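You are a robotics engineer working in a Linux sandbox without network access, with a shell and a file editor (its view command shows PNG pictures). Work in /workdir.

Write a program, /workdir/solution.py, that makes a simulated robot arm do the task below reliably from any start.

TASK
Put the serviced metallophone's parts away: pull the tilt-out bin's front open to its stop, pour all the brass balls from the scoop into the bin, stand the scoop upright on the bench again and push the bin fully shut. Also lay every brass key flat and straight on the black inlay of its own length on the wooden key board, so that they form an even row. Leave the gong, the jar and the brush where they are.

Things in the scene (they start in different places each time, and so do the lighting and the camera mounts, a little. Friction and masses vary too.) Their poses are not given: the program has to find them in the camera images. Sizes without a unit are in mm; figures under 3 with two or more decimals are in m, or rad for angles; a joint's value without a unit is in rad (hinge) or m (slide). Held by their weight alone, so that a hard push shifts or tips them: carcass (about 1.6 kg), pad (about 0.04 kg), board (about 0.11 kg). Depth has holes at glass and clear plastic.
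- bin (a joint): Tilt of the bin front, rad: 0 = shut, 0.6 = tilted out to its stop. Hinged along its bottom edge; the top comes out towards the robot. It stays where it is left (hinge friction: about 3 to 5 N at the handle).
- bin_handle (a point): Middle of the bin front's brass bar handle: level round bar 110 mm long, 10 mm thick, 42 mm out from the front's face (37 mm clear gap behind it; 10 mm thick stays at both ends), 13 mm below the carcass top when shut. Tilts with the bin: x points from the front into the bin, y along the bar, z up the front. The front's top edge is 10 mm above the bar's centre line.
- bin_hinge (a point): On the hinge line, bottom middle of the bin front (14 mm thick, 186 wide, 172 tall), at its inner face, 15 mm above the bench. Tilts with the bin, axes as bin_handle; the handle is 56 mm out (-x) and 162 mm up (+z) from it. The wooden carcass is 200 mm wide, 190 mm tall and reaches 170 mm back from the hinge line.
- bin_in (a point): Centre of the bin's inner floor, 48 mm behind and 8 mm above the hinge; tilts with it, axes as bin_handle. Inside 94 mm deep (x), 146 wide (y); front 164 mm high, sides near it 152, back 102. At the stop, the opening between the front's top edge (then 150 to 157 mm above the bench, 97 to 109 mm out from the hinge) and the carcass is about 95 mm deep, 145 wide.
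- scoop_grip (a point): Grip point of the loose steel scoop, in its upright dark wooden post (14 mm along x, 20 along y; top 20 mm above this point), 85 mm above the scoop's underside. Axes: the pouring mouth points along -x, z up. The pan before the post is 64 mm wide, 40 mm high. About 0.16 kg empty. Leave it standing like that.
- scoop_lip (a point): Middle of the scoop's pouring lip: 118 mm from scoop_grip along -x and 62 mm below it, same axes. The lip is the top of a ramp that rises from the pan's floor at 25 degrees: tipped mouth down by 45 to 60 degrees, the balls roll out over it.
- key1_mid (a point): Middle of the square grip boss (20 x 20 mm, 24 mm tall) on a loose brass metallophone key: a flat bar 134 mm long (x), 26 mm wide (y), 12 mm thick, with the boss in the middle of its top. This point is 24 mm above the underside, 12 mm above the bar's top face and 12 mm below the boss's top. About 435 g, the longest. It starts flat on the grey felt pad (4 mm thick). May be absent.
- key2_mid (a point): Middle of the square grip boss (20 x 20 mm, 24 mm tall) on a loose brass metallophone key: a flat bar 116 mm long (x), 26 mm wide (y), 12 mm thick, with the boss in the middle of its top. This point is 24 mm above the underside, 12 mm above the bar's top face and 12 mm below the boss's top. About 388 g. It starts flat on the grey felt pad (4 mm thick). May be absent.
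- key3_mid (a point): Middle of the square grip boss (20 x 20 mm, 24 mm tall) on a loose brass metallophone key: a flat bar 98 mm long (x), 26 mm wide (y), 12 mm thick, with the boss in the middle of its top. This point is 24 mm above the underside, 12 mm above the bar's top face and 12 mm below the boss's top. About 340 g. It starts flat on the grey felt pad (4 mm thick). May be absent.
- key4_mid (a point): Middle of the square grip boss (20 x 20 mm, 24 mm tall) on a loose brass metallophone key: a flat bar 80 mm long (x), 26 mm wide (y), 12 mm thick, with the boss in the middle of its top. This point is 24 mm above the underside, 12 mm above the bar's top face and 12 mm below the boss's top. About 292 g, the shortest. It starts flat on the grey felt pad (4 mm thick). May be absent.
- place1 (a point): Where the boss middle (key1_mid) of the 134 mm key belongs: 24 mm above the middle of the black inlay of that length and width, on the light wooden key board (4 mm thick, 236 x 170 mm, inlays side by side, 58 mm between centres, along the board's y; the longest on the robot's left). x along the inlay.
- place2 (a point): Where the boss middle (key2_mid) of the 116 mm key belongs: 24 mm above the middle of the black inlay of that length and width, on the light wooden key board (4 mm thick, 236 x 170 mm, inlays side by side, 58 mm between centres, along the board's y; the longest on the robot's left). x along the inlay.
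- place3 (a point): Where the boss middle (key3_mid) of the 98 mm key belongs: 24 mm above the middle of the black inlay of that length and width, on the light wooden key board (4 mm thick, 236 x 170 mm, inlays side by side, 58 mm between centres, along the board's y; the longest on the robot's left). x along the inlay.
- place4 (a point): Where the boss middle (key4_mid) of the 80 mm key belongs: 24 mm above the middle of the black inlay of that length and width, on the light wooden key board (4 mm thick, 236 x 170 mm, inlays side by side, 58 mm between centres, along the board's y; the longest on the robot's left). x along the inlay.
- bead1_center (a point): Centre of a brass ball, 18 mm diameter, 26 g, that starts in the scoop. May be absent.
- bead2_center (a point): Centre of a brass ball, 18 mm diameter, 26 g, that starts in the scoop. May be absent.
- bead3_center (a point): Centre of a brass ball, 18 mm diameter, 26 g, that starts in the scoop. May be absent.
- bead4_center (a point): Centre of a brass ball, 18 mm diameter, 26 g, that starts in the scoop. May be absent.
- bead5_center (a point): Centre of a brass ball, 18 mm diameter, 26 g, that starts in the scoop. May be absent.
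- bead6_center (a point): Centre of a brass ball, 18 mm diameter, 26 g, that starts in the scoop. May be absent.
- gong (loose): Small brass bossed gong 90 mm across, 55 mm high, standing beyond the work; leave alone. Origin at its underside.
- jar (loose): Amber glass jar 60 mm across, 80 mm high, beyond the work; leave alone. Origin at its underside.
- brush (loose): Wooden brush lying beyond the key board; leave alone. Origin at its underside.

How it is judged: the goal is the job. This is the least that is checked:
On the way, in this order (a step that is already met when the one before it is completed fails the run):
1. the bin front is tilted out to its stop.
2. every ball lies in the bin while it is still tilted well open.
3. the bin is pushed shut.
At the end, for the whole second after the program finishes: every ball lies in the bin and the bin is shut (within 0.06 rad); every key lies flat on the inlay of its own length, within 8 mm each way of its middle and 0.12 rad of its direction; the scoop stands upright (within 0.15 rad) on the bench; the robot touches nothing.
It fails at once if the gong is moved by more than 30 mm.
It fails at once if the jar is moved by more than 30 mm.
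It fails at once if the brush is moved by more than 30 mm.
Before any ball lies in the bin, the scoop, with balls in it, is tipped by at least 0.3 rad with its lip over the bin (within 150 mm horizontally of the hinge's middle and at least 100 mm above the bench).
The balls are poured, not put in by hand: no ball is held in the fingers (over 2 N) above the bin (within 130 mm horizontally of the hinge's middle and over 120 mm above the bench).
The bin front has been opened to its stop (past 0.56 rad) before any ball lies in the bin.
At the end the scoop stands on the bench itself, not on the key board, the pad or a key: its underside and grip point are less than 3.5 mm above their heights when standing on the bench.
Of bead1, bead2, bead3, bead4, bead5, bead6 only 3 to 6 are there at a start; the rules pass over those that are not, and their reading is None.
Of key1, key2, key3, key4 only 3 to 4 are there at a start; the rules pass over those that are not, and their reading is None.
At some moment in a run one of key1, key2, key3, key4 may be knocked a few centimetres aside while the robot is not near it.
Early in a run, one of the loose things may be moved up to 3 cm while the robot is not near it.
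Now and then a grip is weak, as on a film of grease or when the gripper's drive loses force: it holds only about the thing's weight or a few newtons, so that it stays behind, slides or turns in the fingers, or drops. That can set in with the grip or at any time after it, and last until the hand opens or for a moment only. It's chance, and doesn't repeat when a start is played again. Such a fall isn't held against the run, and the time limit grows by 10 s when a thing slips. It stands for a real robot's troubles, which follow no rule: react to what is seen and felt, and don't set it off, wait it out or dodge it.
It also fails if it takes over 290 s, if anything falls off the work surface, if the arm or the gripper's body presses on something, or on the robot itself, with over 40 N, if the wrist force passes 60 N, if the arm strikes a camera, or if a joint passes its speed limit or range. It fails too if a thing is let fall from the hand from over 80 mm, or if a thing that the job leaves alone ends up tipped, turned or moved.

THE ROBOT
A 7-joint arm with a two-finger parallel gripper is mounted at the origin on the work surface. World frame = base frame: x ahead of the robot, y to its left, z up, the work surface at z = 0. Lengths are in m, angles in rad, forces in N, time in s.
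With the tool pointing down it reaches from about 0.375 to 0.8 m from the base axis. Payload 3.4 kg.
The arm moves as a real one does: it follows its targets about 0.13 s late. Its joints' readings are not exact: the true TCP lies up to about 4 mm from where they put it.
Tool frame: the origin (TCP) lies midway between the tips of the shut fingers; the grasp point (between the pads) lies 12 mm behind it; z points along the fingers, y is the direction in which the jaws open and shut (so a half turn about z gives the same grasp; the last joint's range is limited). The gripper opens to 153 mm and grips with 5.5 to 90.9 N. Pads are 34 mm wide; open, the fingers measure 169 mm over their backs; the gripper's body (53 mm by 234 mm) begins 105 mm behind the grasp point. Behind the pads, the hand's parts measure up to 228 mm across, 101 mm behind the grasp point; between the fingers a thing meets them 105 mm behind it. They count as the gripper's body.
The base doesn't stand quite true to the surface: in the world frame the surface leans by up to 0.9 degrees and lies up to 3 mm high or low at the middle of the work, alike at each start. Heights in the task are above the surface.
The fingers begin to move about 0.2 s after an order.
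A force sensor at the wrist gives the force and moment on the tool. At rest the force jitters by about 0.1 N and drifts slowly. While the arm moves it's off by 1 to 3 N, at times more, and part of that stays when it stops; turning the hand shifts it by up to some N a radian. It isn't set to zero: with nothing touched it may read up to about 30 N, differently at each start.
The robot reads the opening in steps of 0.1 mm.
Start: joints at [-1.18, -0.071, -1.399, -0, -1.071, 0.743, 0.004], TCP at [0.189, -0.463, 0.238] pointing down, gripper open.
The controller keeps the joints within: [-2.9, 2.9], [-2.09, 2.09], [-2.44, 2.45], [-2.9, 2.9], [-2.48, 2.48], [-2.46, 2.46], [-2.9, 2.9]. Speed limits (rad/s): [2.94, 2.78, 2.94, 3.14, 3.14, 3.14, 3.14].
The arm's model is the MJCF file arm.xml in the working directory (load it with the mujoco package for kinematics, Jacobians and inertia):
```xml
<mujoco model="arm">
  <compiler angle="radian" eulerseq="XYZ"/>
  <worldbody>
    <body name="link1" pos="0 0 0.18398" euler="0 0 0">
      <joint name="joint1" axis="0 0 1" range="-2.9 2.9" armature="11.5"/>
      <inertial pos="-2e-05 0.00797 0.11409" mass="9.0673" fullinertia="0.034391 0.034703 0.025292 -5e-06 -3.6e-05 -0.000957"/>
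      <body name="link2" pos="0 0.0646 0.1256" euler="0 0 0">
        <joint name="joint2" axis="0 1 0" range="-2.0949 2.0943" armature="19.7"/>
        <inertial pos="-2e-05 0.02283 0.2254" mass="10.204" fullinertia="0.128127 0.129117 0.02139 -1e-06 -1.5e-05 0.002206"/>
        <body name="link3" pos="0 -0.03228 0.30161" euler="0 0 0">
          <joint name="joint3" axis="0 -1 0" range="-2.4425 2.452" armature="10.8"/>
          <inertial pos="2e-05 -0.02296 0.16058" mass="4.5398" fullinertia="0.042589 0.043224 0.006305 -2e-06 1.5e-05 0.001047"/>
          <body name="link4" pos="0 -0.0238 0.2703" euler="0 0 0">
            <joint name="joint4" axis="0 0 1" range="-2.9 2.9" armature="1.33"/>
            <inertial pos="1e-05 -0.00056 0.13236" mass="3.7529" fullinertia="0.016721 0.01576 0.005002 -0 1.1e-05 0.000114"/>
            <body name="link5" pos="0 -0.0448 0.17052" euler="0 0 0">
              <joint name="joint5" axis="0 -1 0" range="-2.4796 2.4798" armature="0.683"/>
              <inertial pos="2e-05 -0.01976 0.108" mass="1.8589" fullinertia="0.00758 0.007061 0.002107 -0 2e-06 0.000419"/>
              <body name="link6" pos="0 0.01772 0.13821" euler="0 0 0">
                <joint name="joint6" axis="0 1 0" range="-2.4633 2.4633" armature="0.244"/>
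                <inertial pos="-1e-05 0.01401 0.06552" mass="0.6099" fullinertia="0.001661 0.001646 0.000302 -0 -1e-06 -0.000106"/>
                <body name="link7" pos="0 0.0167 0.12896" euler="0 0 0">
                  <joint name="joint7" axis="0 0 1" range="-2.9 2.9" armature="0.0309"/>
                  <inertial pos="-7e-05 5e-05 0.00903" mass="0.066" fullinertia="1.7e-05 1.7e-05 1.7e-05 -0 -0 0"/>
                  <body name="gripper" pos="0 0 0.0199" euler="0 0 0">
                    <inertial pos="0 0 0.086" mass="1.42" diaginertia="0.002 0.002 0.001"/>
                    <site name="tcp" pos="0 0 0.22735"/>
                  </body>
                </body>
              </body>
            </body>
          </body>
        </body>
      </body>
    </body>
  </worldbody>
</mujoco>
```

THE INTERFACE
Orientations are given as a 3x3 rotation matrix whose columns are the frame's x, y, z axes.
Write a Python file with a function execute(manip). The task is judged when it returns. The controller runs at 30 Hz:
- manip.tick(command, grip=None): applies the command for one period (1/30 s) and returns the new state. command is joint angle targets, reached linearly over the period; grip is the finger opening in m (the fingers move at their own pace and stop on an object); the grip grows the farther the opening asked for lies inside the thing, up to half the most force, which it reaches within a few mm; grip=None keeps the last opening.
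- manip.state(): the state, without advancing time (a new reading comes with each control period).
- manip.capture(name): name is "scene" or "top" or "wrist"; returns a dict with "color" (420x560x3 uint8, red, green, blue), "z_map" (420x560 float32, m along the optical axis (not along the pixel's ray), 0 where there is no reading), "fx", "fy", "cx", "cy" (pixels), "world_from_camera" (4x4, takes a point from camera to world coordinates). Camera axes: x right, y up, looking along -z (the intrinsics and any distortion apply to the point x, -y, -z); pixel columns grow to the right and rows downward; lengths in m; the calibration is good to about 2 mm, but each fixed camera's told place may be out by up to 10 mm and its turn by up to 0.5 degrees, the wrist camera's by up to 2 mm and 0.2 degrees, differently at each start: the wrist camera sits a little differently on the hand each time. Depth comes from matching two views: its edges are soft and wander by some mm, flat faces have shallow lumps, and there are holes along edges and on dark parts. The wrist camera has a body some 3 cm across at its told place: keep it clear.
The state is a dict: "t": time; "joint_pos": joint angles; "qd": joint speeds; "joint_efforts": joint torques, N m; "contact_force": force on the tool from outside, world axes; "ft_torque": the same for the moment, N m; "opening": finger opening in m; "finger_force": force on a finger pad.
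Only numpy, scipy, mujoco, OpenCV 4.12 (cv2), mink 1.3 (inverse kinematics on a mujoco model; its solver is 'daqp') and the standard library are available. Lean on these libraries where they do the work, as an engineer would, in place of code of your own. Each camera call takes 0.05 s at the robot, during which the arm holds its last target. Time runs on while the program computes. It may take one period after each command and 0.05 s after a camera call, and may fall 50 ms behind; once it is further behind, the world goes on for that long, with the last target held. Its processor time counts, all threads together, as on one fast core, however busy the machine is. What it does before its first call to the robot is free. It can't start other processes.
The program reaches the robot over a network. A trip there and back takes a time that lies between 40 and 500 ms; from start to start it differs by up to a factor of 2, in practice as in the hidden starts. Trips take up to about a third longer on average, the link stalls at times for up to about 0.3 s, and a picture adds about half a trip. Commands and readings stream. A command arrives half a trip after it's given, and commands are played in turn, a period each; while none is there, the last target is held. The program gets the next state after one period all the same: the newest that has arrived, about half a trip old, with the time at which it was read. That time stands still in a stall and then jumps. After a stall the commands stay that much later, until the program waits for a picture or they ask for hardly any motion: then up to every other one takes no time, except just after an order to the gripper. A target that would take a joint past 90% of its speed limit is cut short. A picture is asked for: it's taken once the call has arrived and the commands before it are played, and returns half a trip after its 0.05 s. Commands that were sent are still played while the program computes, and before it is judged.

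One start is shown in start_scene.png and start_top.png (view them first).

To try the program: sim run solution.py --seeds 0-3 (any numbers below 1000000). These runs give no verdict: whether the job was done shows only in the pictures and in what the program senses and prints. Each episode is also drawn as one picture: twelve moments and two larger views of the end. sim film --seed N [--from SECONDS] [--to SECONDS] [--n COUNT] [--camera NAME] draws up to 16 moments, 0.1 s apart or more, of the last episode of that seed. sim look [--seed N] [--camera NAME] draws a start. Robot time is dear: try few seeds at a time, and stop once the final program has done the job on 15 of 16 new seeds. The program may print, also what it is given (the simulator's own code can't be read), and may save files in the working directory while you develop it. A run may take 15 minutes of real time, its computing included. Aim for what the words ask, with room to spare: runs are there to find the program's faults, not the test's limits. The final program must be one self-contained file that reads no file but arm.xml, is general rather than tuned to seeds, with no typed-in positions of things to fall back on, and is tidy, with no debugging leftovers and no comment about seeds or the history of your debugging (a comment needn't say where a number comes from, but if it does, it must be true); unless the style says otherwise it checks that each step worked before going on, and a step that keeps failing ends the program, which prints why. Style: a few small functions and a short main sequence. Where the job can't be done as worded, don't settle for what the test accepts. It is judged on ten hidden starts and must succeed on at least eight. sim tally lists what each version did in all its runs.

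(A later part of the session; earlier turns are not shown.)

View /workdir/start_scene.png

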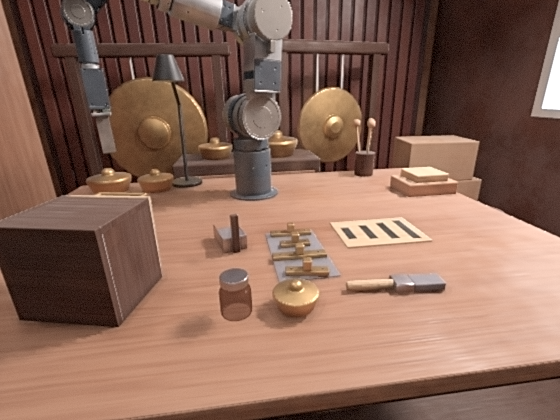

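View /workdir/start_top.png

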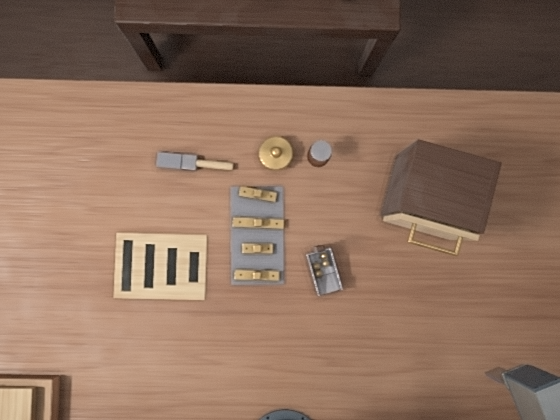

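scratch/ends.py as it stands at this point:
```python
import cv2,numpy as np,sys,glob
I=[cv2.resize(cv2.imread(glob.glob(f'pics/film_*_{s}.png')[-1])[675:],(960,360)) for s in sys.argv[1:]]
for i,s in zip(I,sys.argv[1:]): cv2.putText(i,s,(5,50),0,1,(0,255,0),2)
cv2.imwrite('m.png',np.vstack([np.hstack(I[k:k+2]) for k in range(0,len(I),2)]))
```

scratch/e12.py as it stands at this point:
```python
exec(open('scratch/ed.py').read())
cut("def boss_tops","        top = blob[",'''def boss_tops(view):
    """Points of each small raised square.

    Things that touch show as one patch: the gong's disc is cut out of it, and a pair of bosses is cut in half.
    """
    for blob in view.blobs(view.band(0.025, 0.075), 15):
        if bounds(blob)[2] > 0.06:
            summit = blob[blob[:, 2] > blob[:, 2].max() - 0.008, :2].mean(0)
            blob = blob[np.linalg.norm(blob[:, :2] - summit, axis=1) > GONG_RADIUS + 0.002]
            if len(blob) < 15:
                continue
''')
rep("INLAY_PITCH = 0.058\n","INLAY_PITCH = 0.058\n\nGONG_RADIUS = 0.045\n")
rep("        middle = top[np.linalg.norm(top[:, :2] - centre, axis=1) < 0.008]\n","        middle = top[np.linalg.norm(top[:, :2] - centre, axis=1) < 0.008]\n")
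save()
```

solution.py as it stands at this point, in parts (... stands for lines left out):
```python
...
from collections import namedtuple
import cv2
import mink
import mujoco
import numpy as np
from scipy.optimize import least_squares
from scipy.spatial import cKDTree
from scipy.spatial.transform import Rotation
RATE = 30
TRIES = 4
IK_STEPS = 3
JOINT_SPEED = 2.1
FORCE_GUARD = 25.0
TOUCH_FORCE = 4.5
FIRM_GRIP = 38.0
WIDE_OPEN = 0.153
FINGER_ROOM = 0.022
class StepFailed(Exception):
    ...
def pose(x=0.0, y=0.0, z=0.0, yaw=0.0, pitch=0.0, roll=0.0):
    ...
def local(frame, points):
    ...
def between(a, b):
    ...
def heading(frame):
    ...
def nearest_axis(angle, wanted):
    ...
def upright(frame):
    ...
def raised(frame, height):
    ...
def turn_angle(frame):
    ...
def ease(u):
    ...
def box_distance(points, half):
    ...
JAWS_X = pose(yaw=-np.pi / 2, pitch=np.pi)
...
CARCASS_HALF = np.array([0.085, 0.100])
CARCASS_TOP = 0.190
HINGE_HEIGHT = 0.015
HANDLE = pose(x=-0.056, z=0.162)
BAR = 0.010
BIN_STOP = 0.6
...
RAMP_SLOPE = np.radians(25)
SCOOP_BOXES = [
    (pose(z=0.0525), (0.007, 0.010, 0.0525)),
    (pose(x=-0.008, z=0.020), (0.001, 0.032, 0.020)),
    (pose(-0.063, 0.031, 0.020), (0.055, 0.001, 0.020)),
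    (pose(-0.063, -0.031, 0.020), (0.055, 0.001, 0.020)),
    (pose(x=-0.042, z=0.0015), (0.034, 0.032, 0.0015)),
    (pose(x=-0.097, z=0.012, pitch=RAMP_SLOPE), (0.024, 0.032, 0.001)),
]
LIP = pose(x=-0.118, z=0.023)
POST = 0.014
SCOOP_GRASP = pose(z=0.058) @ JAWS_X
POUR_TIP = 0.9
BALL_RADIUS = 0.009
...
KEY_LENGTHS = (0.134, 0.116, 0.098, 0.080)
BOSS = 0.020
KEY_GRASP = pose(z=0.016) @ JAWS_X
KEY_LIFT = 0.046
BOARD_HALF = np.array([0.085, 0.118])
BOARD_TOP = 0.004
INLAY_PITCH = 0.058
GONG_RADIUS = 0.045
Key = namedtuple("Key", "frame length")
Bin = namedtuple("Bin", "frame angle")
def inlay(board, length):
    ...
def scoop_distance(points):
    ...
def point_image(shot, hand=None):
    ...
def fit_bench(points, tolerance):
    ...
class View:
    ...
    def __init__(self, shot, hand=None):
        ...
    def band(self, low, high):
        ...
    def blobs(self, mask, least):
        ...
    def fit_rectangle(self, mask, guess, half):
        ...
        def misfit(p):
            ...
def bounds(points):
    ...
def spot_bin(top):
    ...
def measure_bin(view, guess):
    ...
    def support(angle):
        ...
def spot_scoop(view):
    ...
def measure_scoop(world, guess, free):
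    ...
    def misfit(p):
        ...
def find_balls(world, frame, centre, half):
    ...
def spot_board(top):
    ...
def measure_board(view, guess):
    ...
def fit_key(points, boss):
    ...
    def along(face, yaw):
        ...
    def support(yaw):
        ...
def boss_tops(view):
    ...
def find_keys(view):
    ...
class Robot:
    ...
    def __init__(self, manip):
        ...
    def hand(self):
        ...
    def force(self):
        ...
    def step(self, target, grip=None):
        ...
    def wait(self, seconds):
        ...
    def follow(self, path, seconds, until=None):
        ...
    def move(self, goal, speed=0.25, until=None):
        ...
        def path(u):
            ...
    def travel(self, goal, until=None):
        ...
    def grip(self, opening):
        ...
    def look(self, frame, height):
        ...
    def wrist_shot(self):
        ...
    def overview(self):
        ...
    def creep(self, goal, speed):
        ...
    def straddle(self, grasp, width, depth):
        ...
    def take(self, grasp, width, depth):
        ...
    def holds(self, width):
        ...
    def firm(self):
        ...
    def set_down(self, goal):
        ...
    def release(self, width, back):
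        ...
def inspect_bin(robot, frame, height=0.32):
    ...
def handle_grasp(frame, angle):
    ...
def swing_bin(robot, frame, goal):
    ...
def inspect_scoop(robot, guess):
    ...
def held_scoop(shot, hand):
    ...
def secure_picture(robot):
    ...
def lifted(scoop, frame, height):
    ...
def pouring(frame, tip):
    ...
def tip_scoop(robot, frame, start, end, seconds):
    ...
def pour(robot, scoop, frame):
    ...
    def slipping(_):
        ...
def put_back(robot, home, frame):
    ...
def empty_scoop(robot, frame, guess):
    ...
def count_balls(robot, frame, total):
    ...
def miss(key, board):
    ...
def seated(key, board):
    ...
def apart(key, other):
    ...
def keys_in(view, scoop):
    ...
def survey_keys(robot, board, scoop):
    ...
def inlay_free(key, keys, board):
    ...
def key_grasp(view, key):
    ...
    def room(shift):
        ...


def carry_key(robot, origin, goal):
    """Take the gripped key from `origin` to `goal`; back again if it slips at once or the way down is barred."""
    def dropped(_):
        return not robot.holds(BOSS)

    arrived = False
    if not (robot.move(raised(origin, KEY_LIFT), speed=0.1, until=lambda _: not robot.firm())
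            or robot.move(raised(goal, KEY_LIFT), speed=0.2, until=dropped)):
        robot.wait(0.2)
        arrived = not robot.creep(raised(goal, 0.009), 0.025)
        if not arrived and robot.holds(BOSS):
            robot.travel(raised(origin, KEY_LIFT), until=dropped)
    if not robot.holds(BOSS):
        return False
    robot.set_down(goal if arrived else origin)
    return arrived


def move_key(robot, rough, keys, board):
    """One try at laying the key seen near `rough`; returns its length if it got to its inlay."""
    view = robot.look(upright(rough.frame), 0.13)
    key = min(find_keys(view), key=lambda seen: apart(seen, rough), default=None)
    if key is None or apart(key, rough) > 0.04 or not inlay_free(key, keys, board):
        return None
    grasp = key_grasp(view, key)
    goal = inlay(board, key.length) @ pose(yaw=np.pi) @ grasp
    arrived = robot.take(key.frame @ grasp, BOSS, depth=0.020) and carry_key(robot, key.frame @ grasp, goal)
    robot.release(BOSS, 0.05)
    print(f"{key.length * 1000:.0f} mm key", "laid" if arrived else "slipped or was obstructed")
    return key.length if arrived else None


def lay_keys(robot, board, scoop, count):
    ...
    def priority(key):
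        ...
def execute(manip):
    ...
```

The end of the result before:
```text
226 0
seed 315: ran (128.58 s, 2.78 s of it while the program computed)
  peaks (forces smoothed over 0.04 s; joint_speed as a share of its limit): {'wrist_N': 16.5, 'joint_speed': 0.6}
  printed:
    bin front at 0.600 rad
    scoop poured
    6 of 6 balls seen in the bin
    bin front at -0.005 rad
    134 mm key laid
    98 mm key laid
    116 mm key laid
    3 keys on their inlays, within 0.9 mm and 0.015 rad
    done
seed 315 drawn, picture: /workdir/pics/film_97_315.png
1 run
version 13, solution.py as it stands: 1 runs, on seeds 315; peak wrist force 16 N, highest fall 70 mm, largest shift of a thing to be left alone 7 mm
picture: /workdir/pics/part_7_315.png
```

```bash
cd /workdir; sim film --seed 315 --from 110 --to 120.5 --n 16 --camera wrist
```

View /workdir/pics/part_8_315.png

```text
picture: /workdir/pics/part_8_315.png
```

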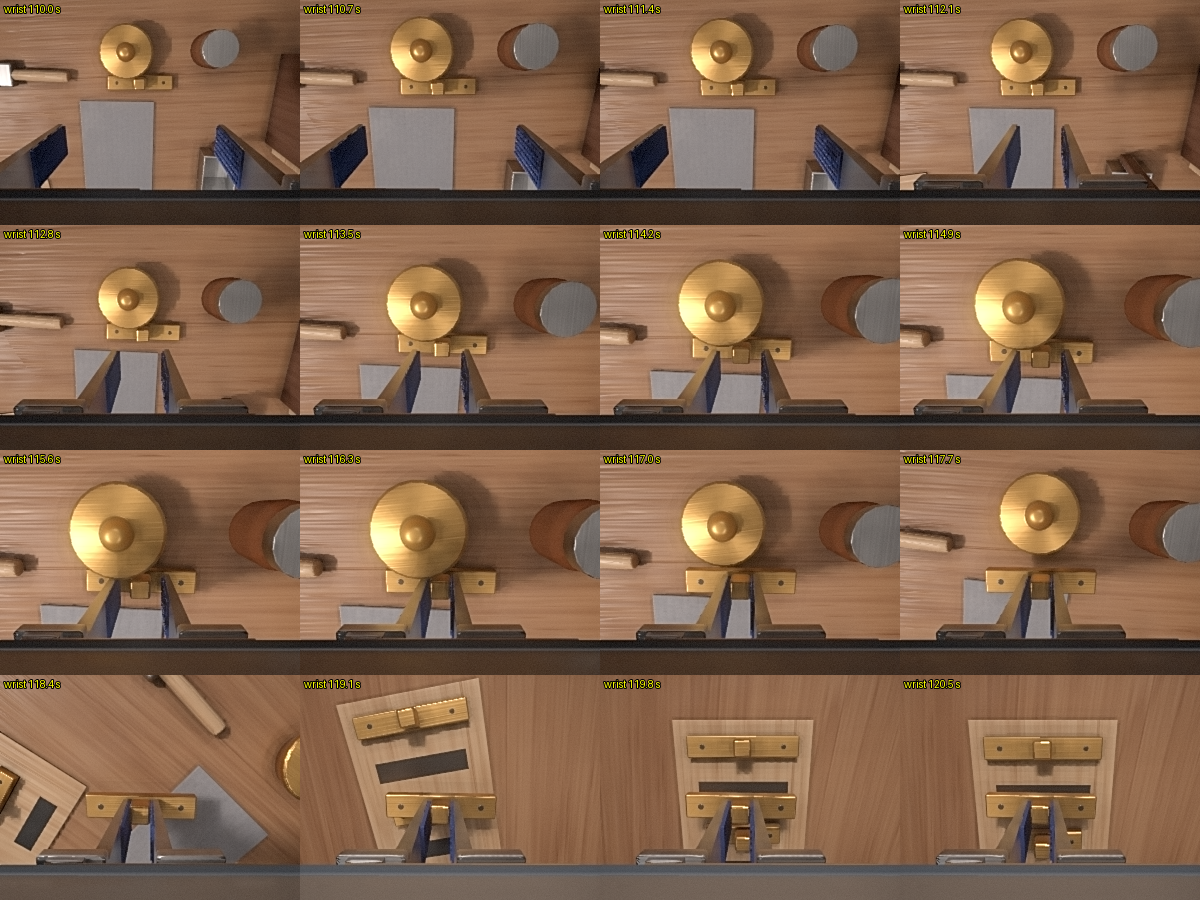

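```bash
cd /workdir; cat > scratch/e13.py <<'E'
exec(open('scratch/ed.py').read())
rep('''    arrived = False
    if not (robot.move(raised(origin, KEY_LIFT)''','''    if np.linalg.norm(origin[:3, 3] - robot.target[:3, 3]) > 0.002:
        robot.move(raised(origin, 0.003), speed=0.02)
    arrived = False
    if not (robot.move(raised(origin, KEY_LIFT)''')
rep('''"""Take the gripped key from `origin` to `goal`; back again if it slips at once or the way down is barred."""''','''"""Ease the gripped key to `origin` and carry it to `goal`; back if it slips at once or the way is barred."""''')
rep('''    arrived = robot.take(key.frame @ grasp, BOSS, depth=0.020) and carry_key(robot, key.frame @ grasp, goal)
''','''    clear_of_neighbour = key.frame @ pose(y=1.25 * grasp[1, 3]) @ grasp
    arrived = robot.take(key.frame @ grasp, BOSS, depth=0.020) and carry_key(robot, clear_of_neighbour, goal)
''')
save()
E
python scratch/e13.py; awk 'length>120' solution.py; sim run solution.py --seeds 315; sim tally | tail -1
```

```text
seed 315: ran (143.93 s, 2.66 s of it while the program computed)
  peaks (forces smoothed over 0.04 s; joint_speed as a share of its limit): {'wrist_N': 15.58, 'joint_speed': 0.59}
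  printed:
    bin front at 0.600 rad
    scoop poured
    6 of 6 balls seen in the bin
    bin front at -0.005 rad
    134 mm key laid
    98 mm key laid
    116 mm key slipped or was obstructed
    116 mm key laid
    3 keys on their inlays, within 1.6 mm and 0.011 rad
    done
seed 315 drawn, picture: /workdir/pics/film_98_315.png
1 run
version 14, solution.py as it stands: 1 runs, on seeds 315; peak wrist force 16 N, highest fall 122 mm, largest shift of a thing to be left alone 3 mm
```

```bash
cd /workdir; sim run solution.py --seeds 400-415 | grep -v -e drawn -e printed -e 'scoop poured' | awk '/^seed/{printf "\n"} {printf "%s |", $0}' | sed 's/  */ /g; s/peaks ([^)]*)//; s/ s of it while the program computed//'; echo; sim tally | tail -1; python scratch/ends.py $(seq 400 407); mv m.png scratch/a.png; python scratch/ends.py $(seq 408 415); mv m.png scratch/b.png; rm -rf __pycache__
```

View /workdir/scratch/a.png

View /workdir/scratch/b.png

```text

seed 400: ran (126.65 s, 2.86) | : {'wrist_N': 17.8, 'joint_speed': 0.62} | bin front at 0.600 rad | 5 of 5 balls seen in the bin | bin front at -0.005 rad | 116 mm key laid | 80 mm key laid | 98 mm key laid | 3 keys on their inlays, within 2.3 mm and 0.012 rad | done |
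seed 401: ran (156.01 s, 2.86) | : {'wrist_N': 14.86, 'joint_speed': 0.62} | bin front at 0.600 rad | scoop slipped or was obstructed | 6 of 6 balls seen in the bin | bin front at 0.000 rad | 134 mm key laid | 116 mm key laid | 98 mm key laid | 80 mm key laid | 4 keys on their inlays, within 2.4 mm and 0.006 rad | done |
seed 402: ran (141.55 s, 1.62) | : {'wrist_N': 14.38, 'joint_speed': 0.57} | bin front at 0.595 rad | 6 of 6 balls seen in the bin | bin front at -0.005 rad | 134 mm key laid | 116 mm key laid | 98 mm key laid | 80 mm key laid | 4 keys on their inlays, within 1.2 mm and 0.003 rad | done |
seed 403: ran (147.03 s, 3.23) | : {'wrist_N': 16.5, 'joint_speed': 0.6} | bin front at 0.600 rad | 5 of 5 balls seen in the bin | bin front at -0.005 rad | 134 mm key laid | 116 mm key laid | 98 mm key laid | 80 mm key laid | 4 keys on their inlays, within 3.9 mm and 0.011 rad | done |
seed 404: ran (163.66 s, 4.32) | : {'wrist_N': 21.4, 'joint_speed': 0.59} | bin front at 0.600 rad | 6 of 6 balls seen in the bin | bin front at -0.005 rad | 134 mm key laid | 134 mm key laid | 98 mm key laid | 116 mm key laid | 80 mm key laid | 4 keys on their inlays, within 1.9 mm and 0.009 rad | done |
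seed 405: ran (148.93 s, 4.91) | : {'wrist_N': 17.13, 'joint_speed': 0.6} | bin front at 0.600 rad | 3 of 3 balls seen in the bin | bin front at -0.005 rad | 134 mm key laid | 116 mm key laid | 98 mm key laid | 80 mm key laid | 4 keys on their inlays, within 2.1 mm and 0.013 rad | done |
seed 406: ran (127.45 s, 4.49) | : {'wrist_N': 14.56, 'joint_speed': 0.65} | bin front at 0.600 rad | 4 of 4 balls seen in the bin | bin front at 0.000 rad | 116 mm key laid | 98 mm key laid | 80 mm key laid | 3 keys on their inlays, within 3.0 mm and 0.014 rad | done |
seed 407: ran (159.31 s, 4.67) | : {'wrist_N': 13.69, 'joint_speed': 0.61} | bin front at 0.600 rad | 4 of 4 balls seen in the bin | bin front at -0.005 rad | 134 mm key slipped or was obstructed | 134 mm key laid | 116 mm key laid | 98 mm key laid | 80 mm key laid | 4 keys on their inlays, within 2.6 mm and 0.011 rad | done |
seed 408: ran (129.26 s, 4.91) | : {'wrist_N': 20.18, 'joint_speed': 0.65} | bin front at 0.600 rad | 4 of 4 balls seen in the bin | bin front at -0.005 rad | 116 mm key laid | 98 mm key laid | 134 mm key laid | 3 keys on their inlays, within 1.4 mm and 0.010 rad | done |
seed 409: ran (128.52 s, 3.67) | : {'wrist_N': 15.26, 'joint_speed': 0.63} | bin front at 0.600 rad | 4 of 4 balls seen in the bin | bin front at -0.005 rad | 134 mm key laid | 116 mm key laid | 80 mm key laid | 3 keys on their inlays, within 2.0 mm and 0.003 rad | done |
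seed 410: ran (148.62 s, 5.02) | : {'wrist_N': 16.35, 'joint_speed': 0.62} | bin front at 0.600 rad | 4 of 4 balls seen in the bin | bin front at -0.005 rad | 134 mm key laid | 116 mm key laid | 98 mm key laid | 80 mm key laid | 4 keys on their inlays, within 1.2 mm and 0.005 rad | done |
seed 411: ran (127.21 s, 3.89) | : {'wrist_N': 14.48, 'joint_speed': 0.63} | bin front at 0.600 rad | 6 of 6 balls seen in the bin | bin front at 0.000 rad | 98 mm key laid | 116 mm key laid | 80 mm key laid | 3 keys on their inlays, within 1.9 mm and 0.006 rad | done |
seed 412: ran (161.91 s, 2.55) | : {'wrist_N': 17.65, 'joint_speed': 0.62} | bin front at 0.600 rad | 3 of 3 balls seen in the bin | bin front at -0.005 rad | 134 mm key laid | 116 mm key slipped or was obstructed | 116 mm key laid | 98 mm key laid | 80 mm key laid | 4 keys on their inlays, within 2.9 mm and 0.007 rad | done |
seed 413: ran (144.92 s, 3.28) | : {'wrist_N': 15.51, 'joint_speed': 0.6} | bin front at 0.600 rad | 5 of 5 balls seen in the bin | bin front at -0.005 rad | 98 mm key laid | 134 mm key laid | 80 mm key laid | 116 mm key laid | 4 keys on their inlays, within 1.7 mm and 0.012 rad | done |
seed 414: ran (144.96 s, 3.18) | : {'wrist_N': 16.86, 'joint_speed': 0.63} | bin front at 0.600 rad | 4 of 4 balls seen in the bin | bin front at -0.005 rad | 134 mm key laid | 116 mm key laid | 98 mm key laid | 80 mm key laid | 4 keys on their inlays, within 1.4 mm and 0.006 rad | done |
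seed 415: ran (128.78 s, 3.75) | : {'wrist_N': 20.59, 'joint_speed': 0.64} | bin front at 0.600 rad | 4 of 4 balls seen in the bin | bin front at -0.005 rad | 134 mm key laid | 116 mm key laid | 98 mm key laid | 3 keys on their inlays, within 2.7 mm and 0.006 rad | done |16 run |
version 14, solution.py as it stands: 17 runs, on seeds 315,400-415; peak wrist force 21 N, highest fall 131 mm, largest shift of a thing to be left alone 3 mm
```

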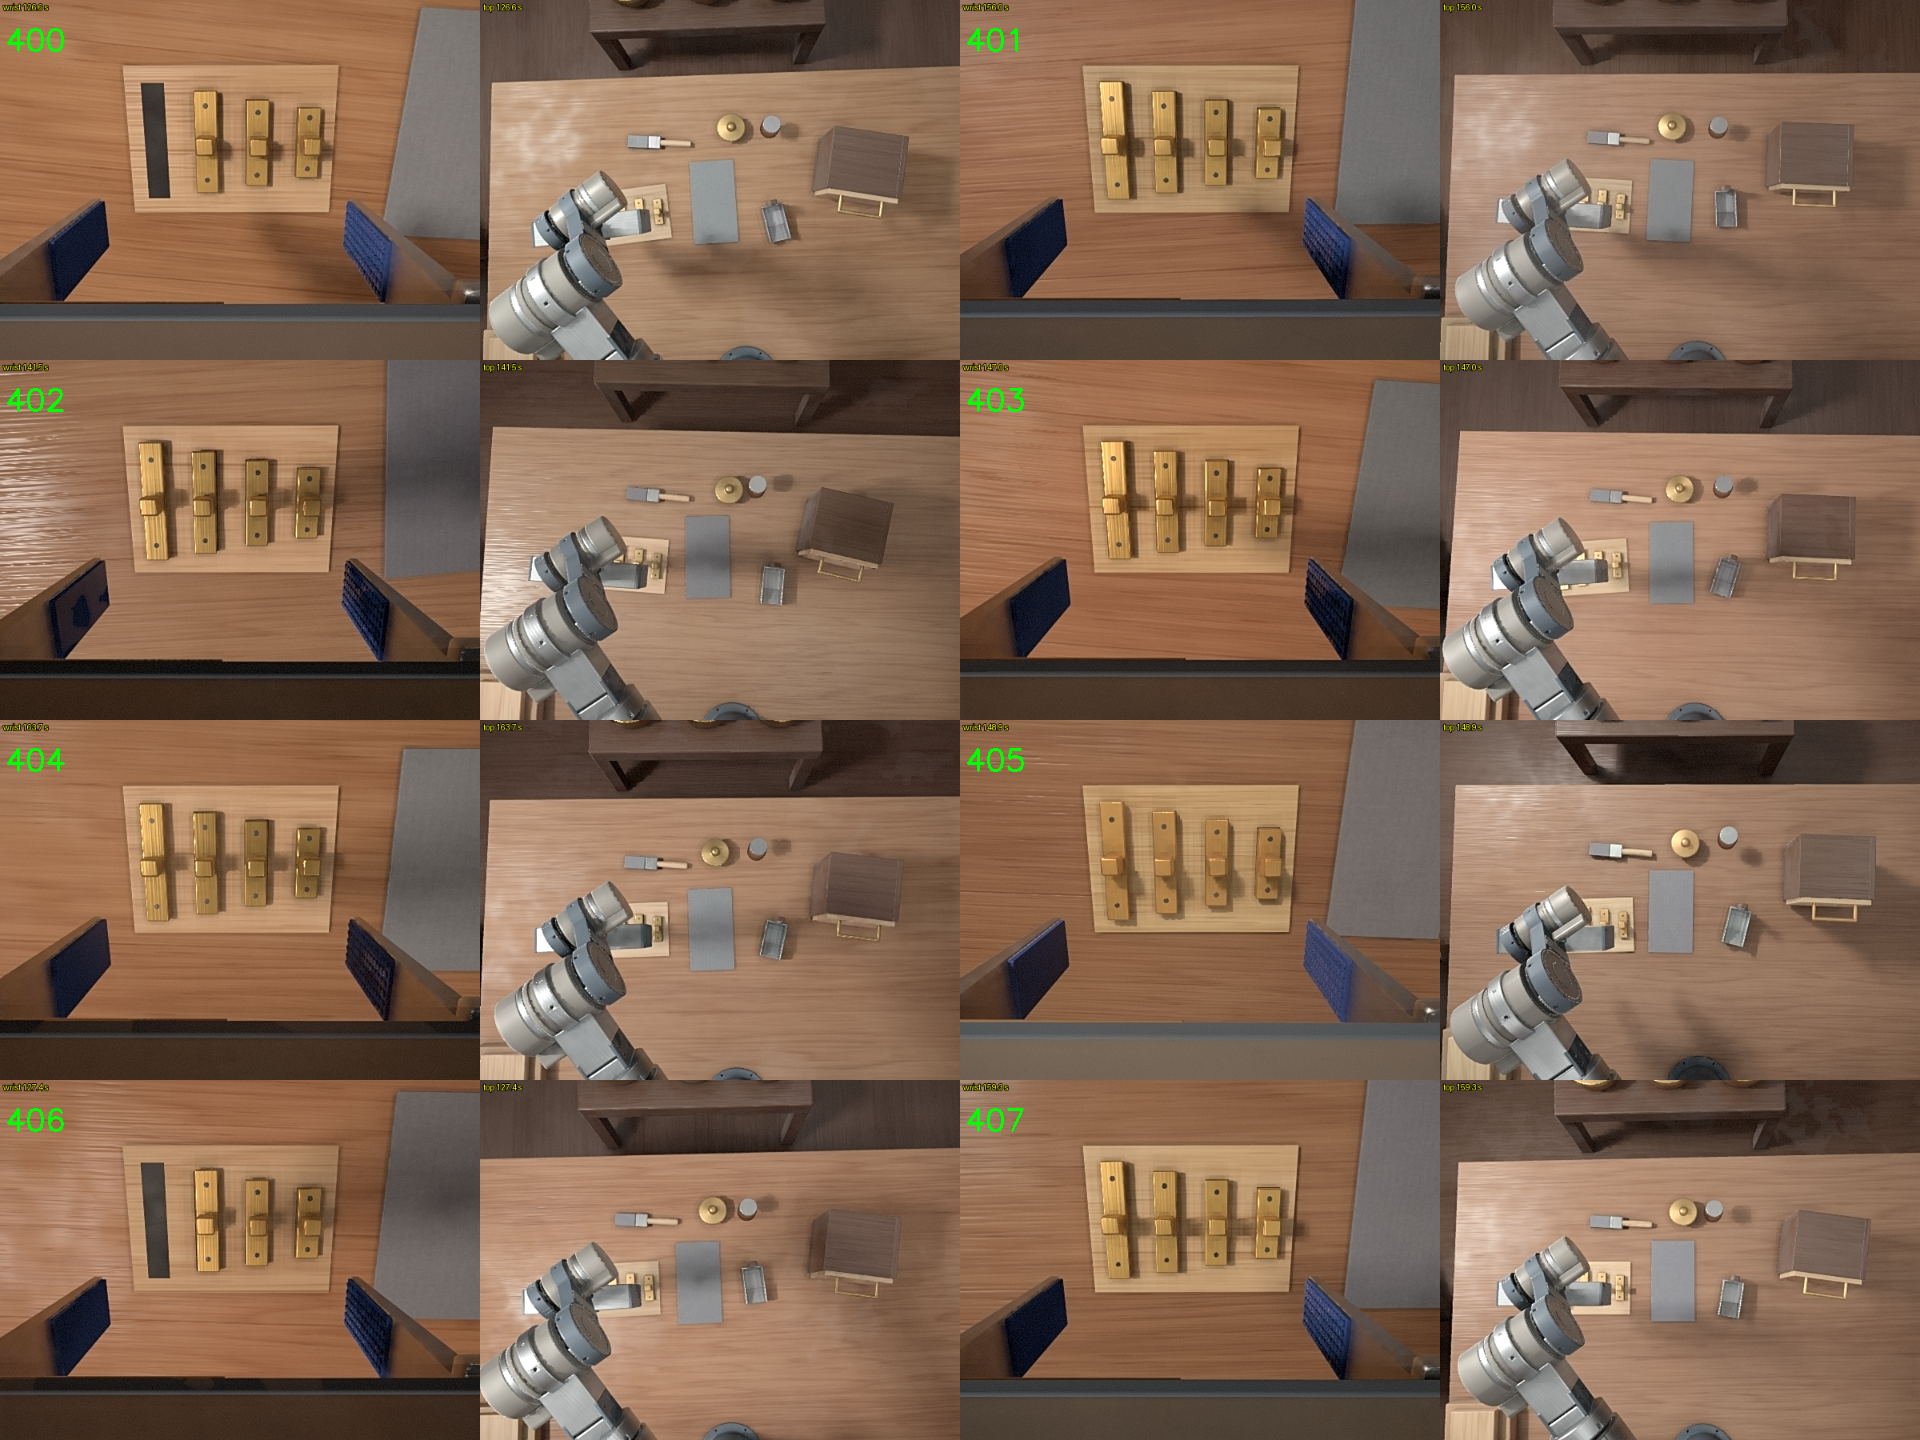

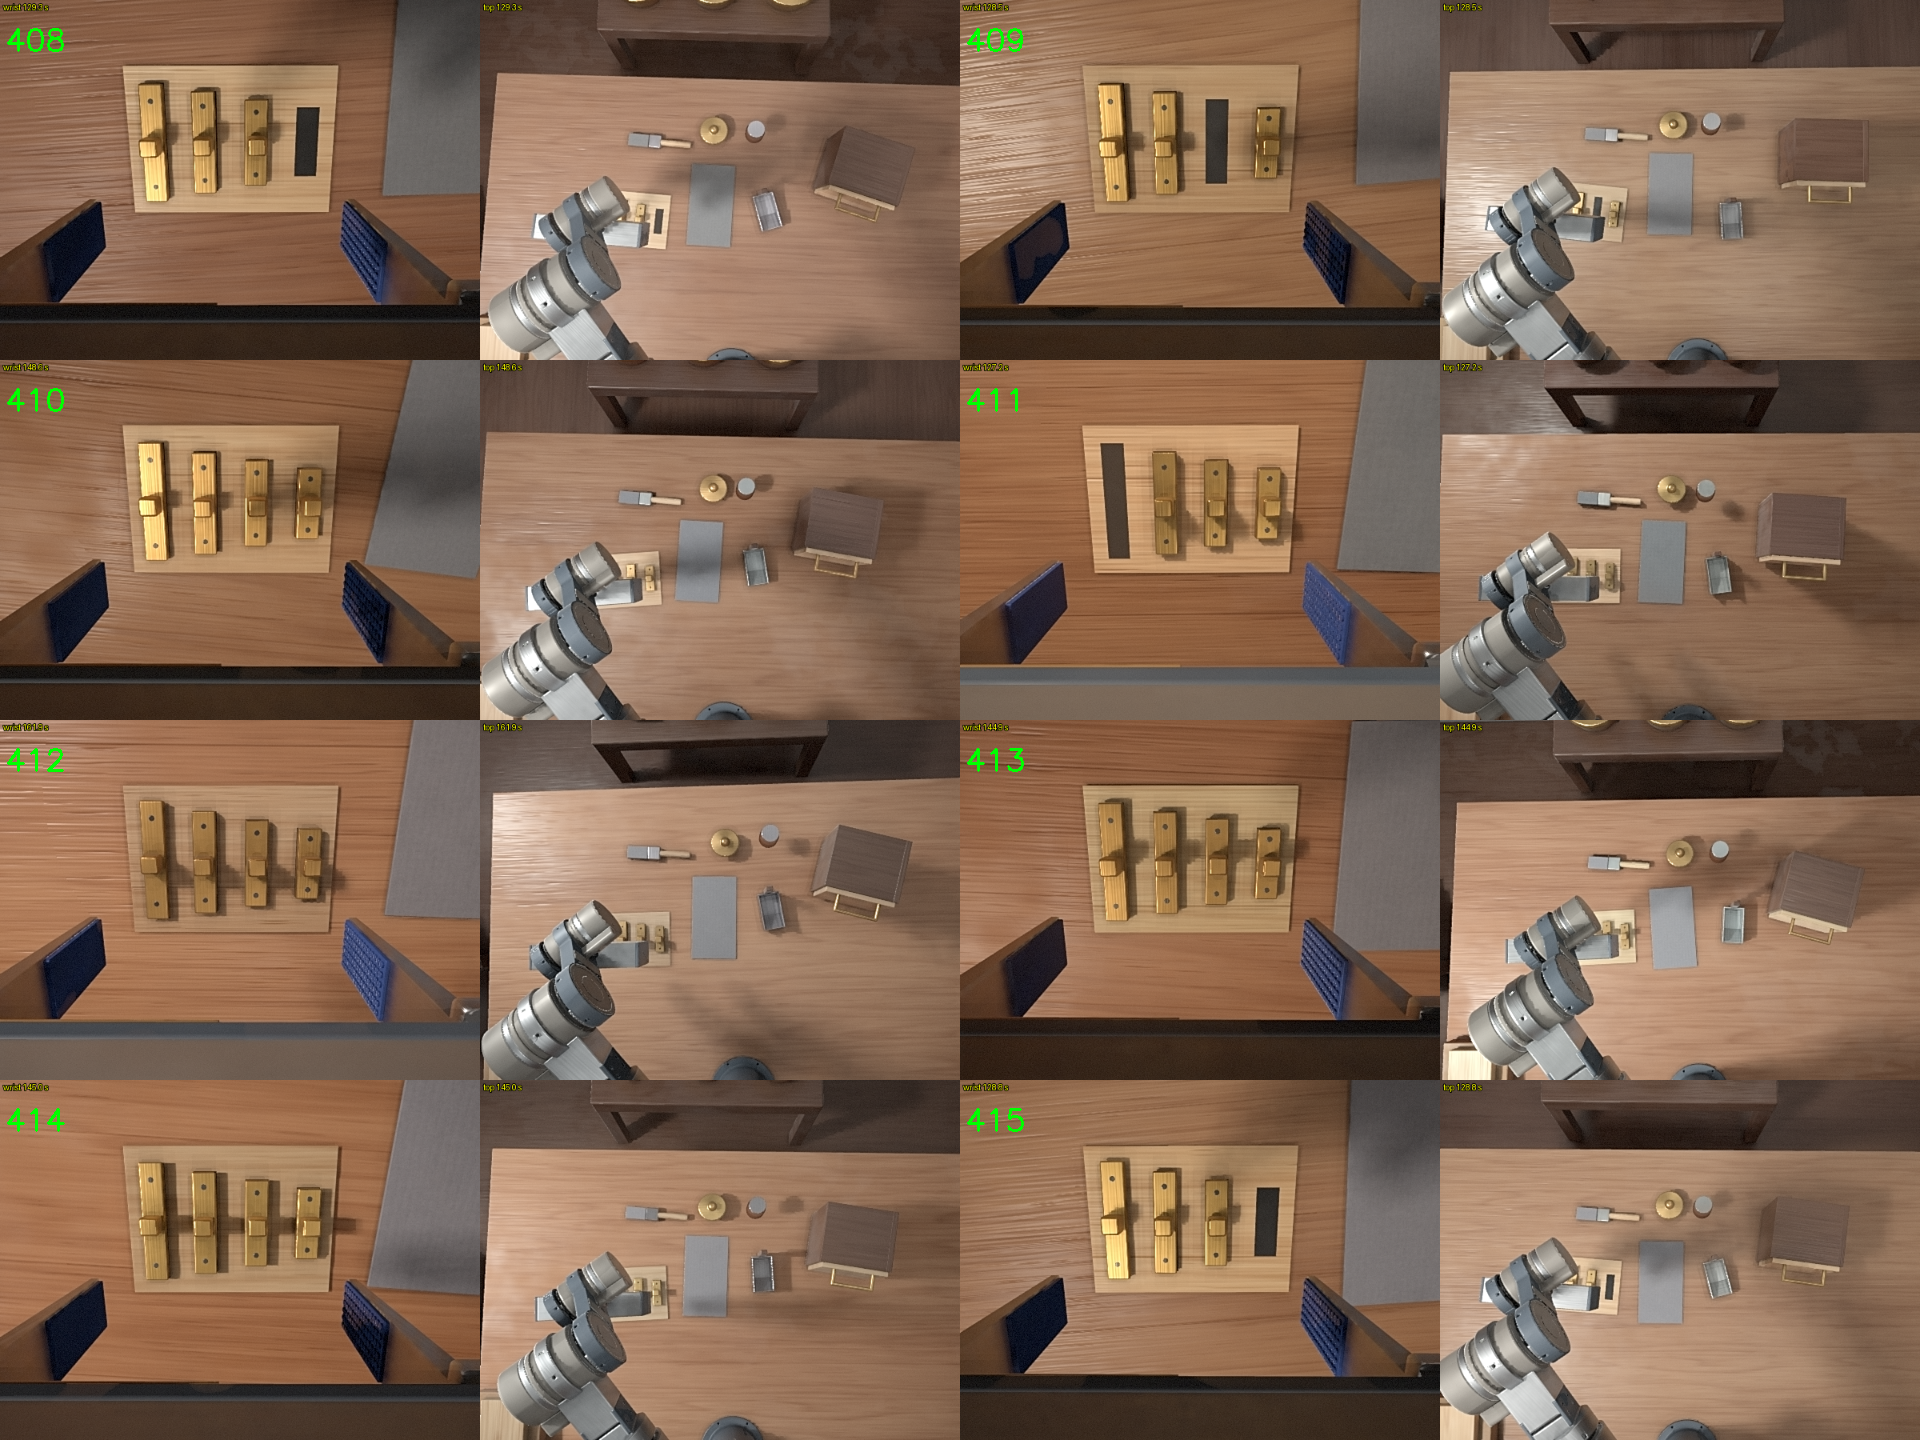

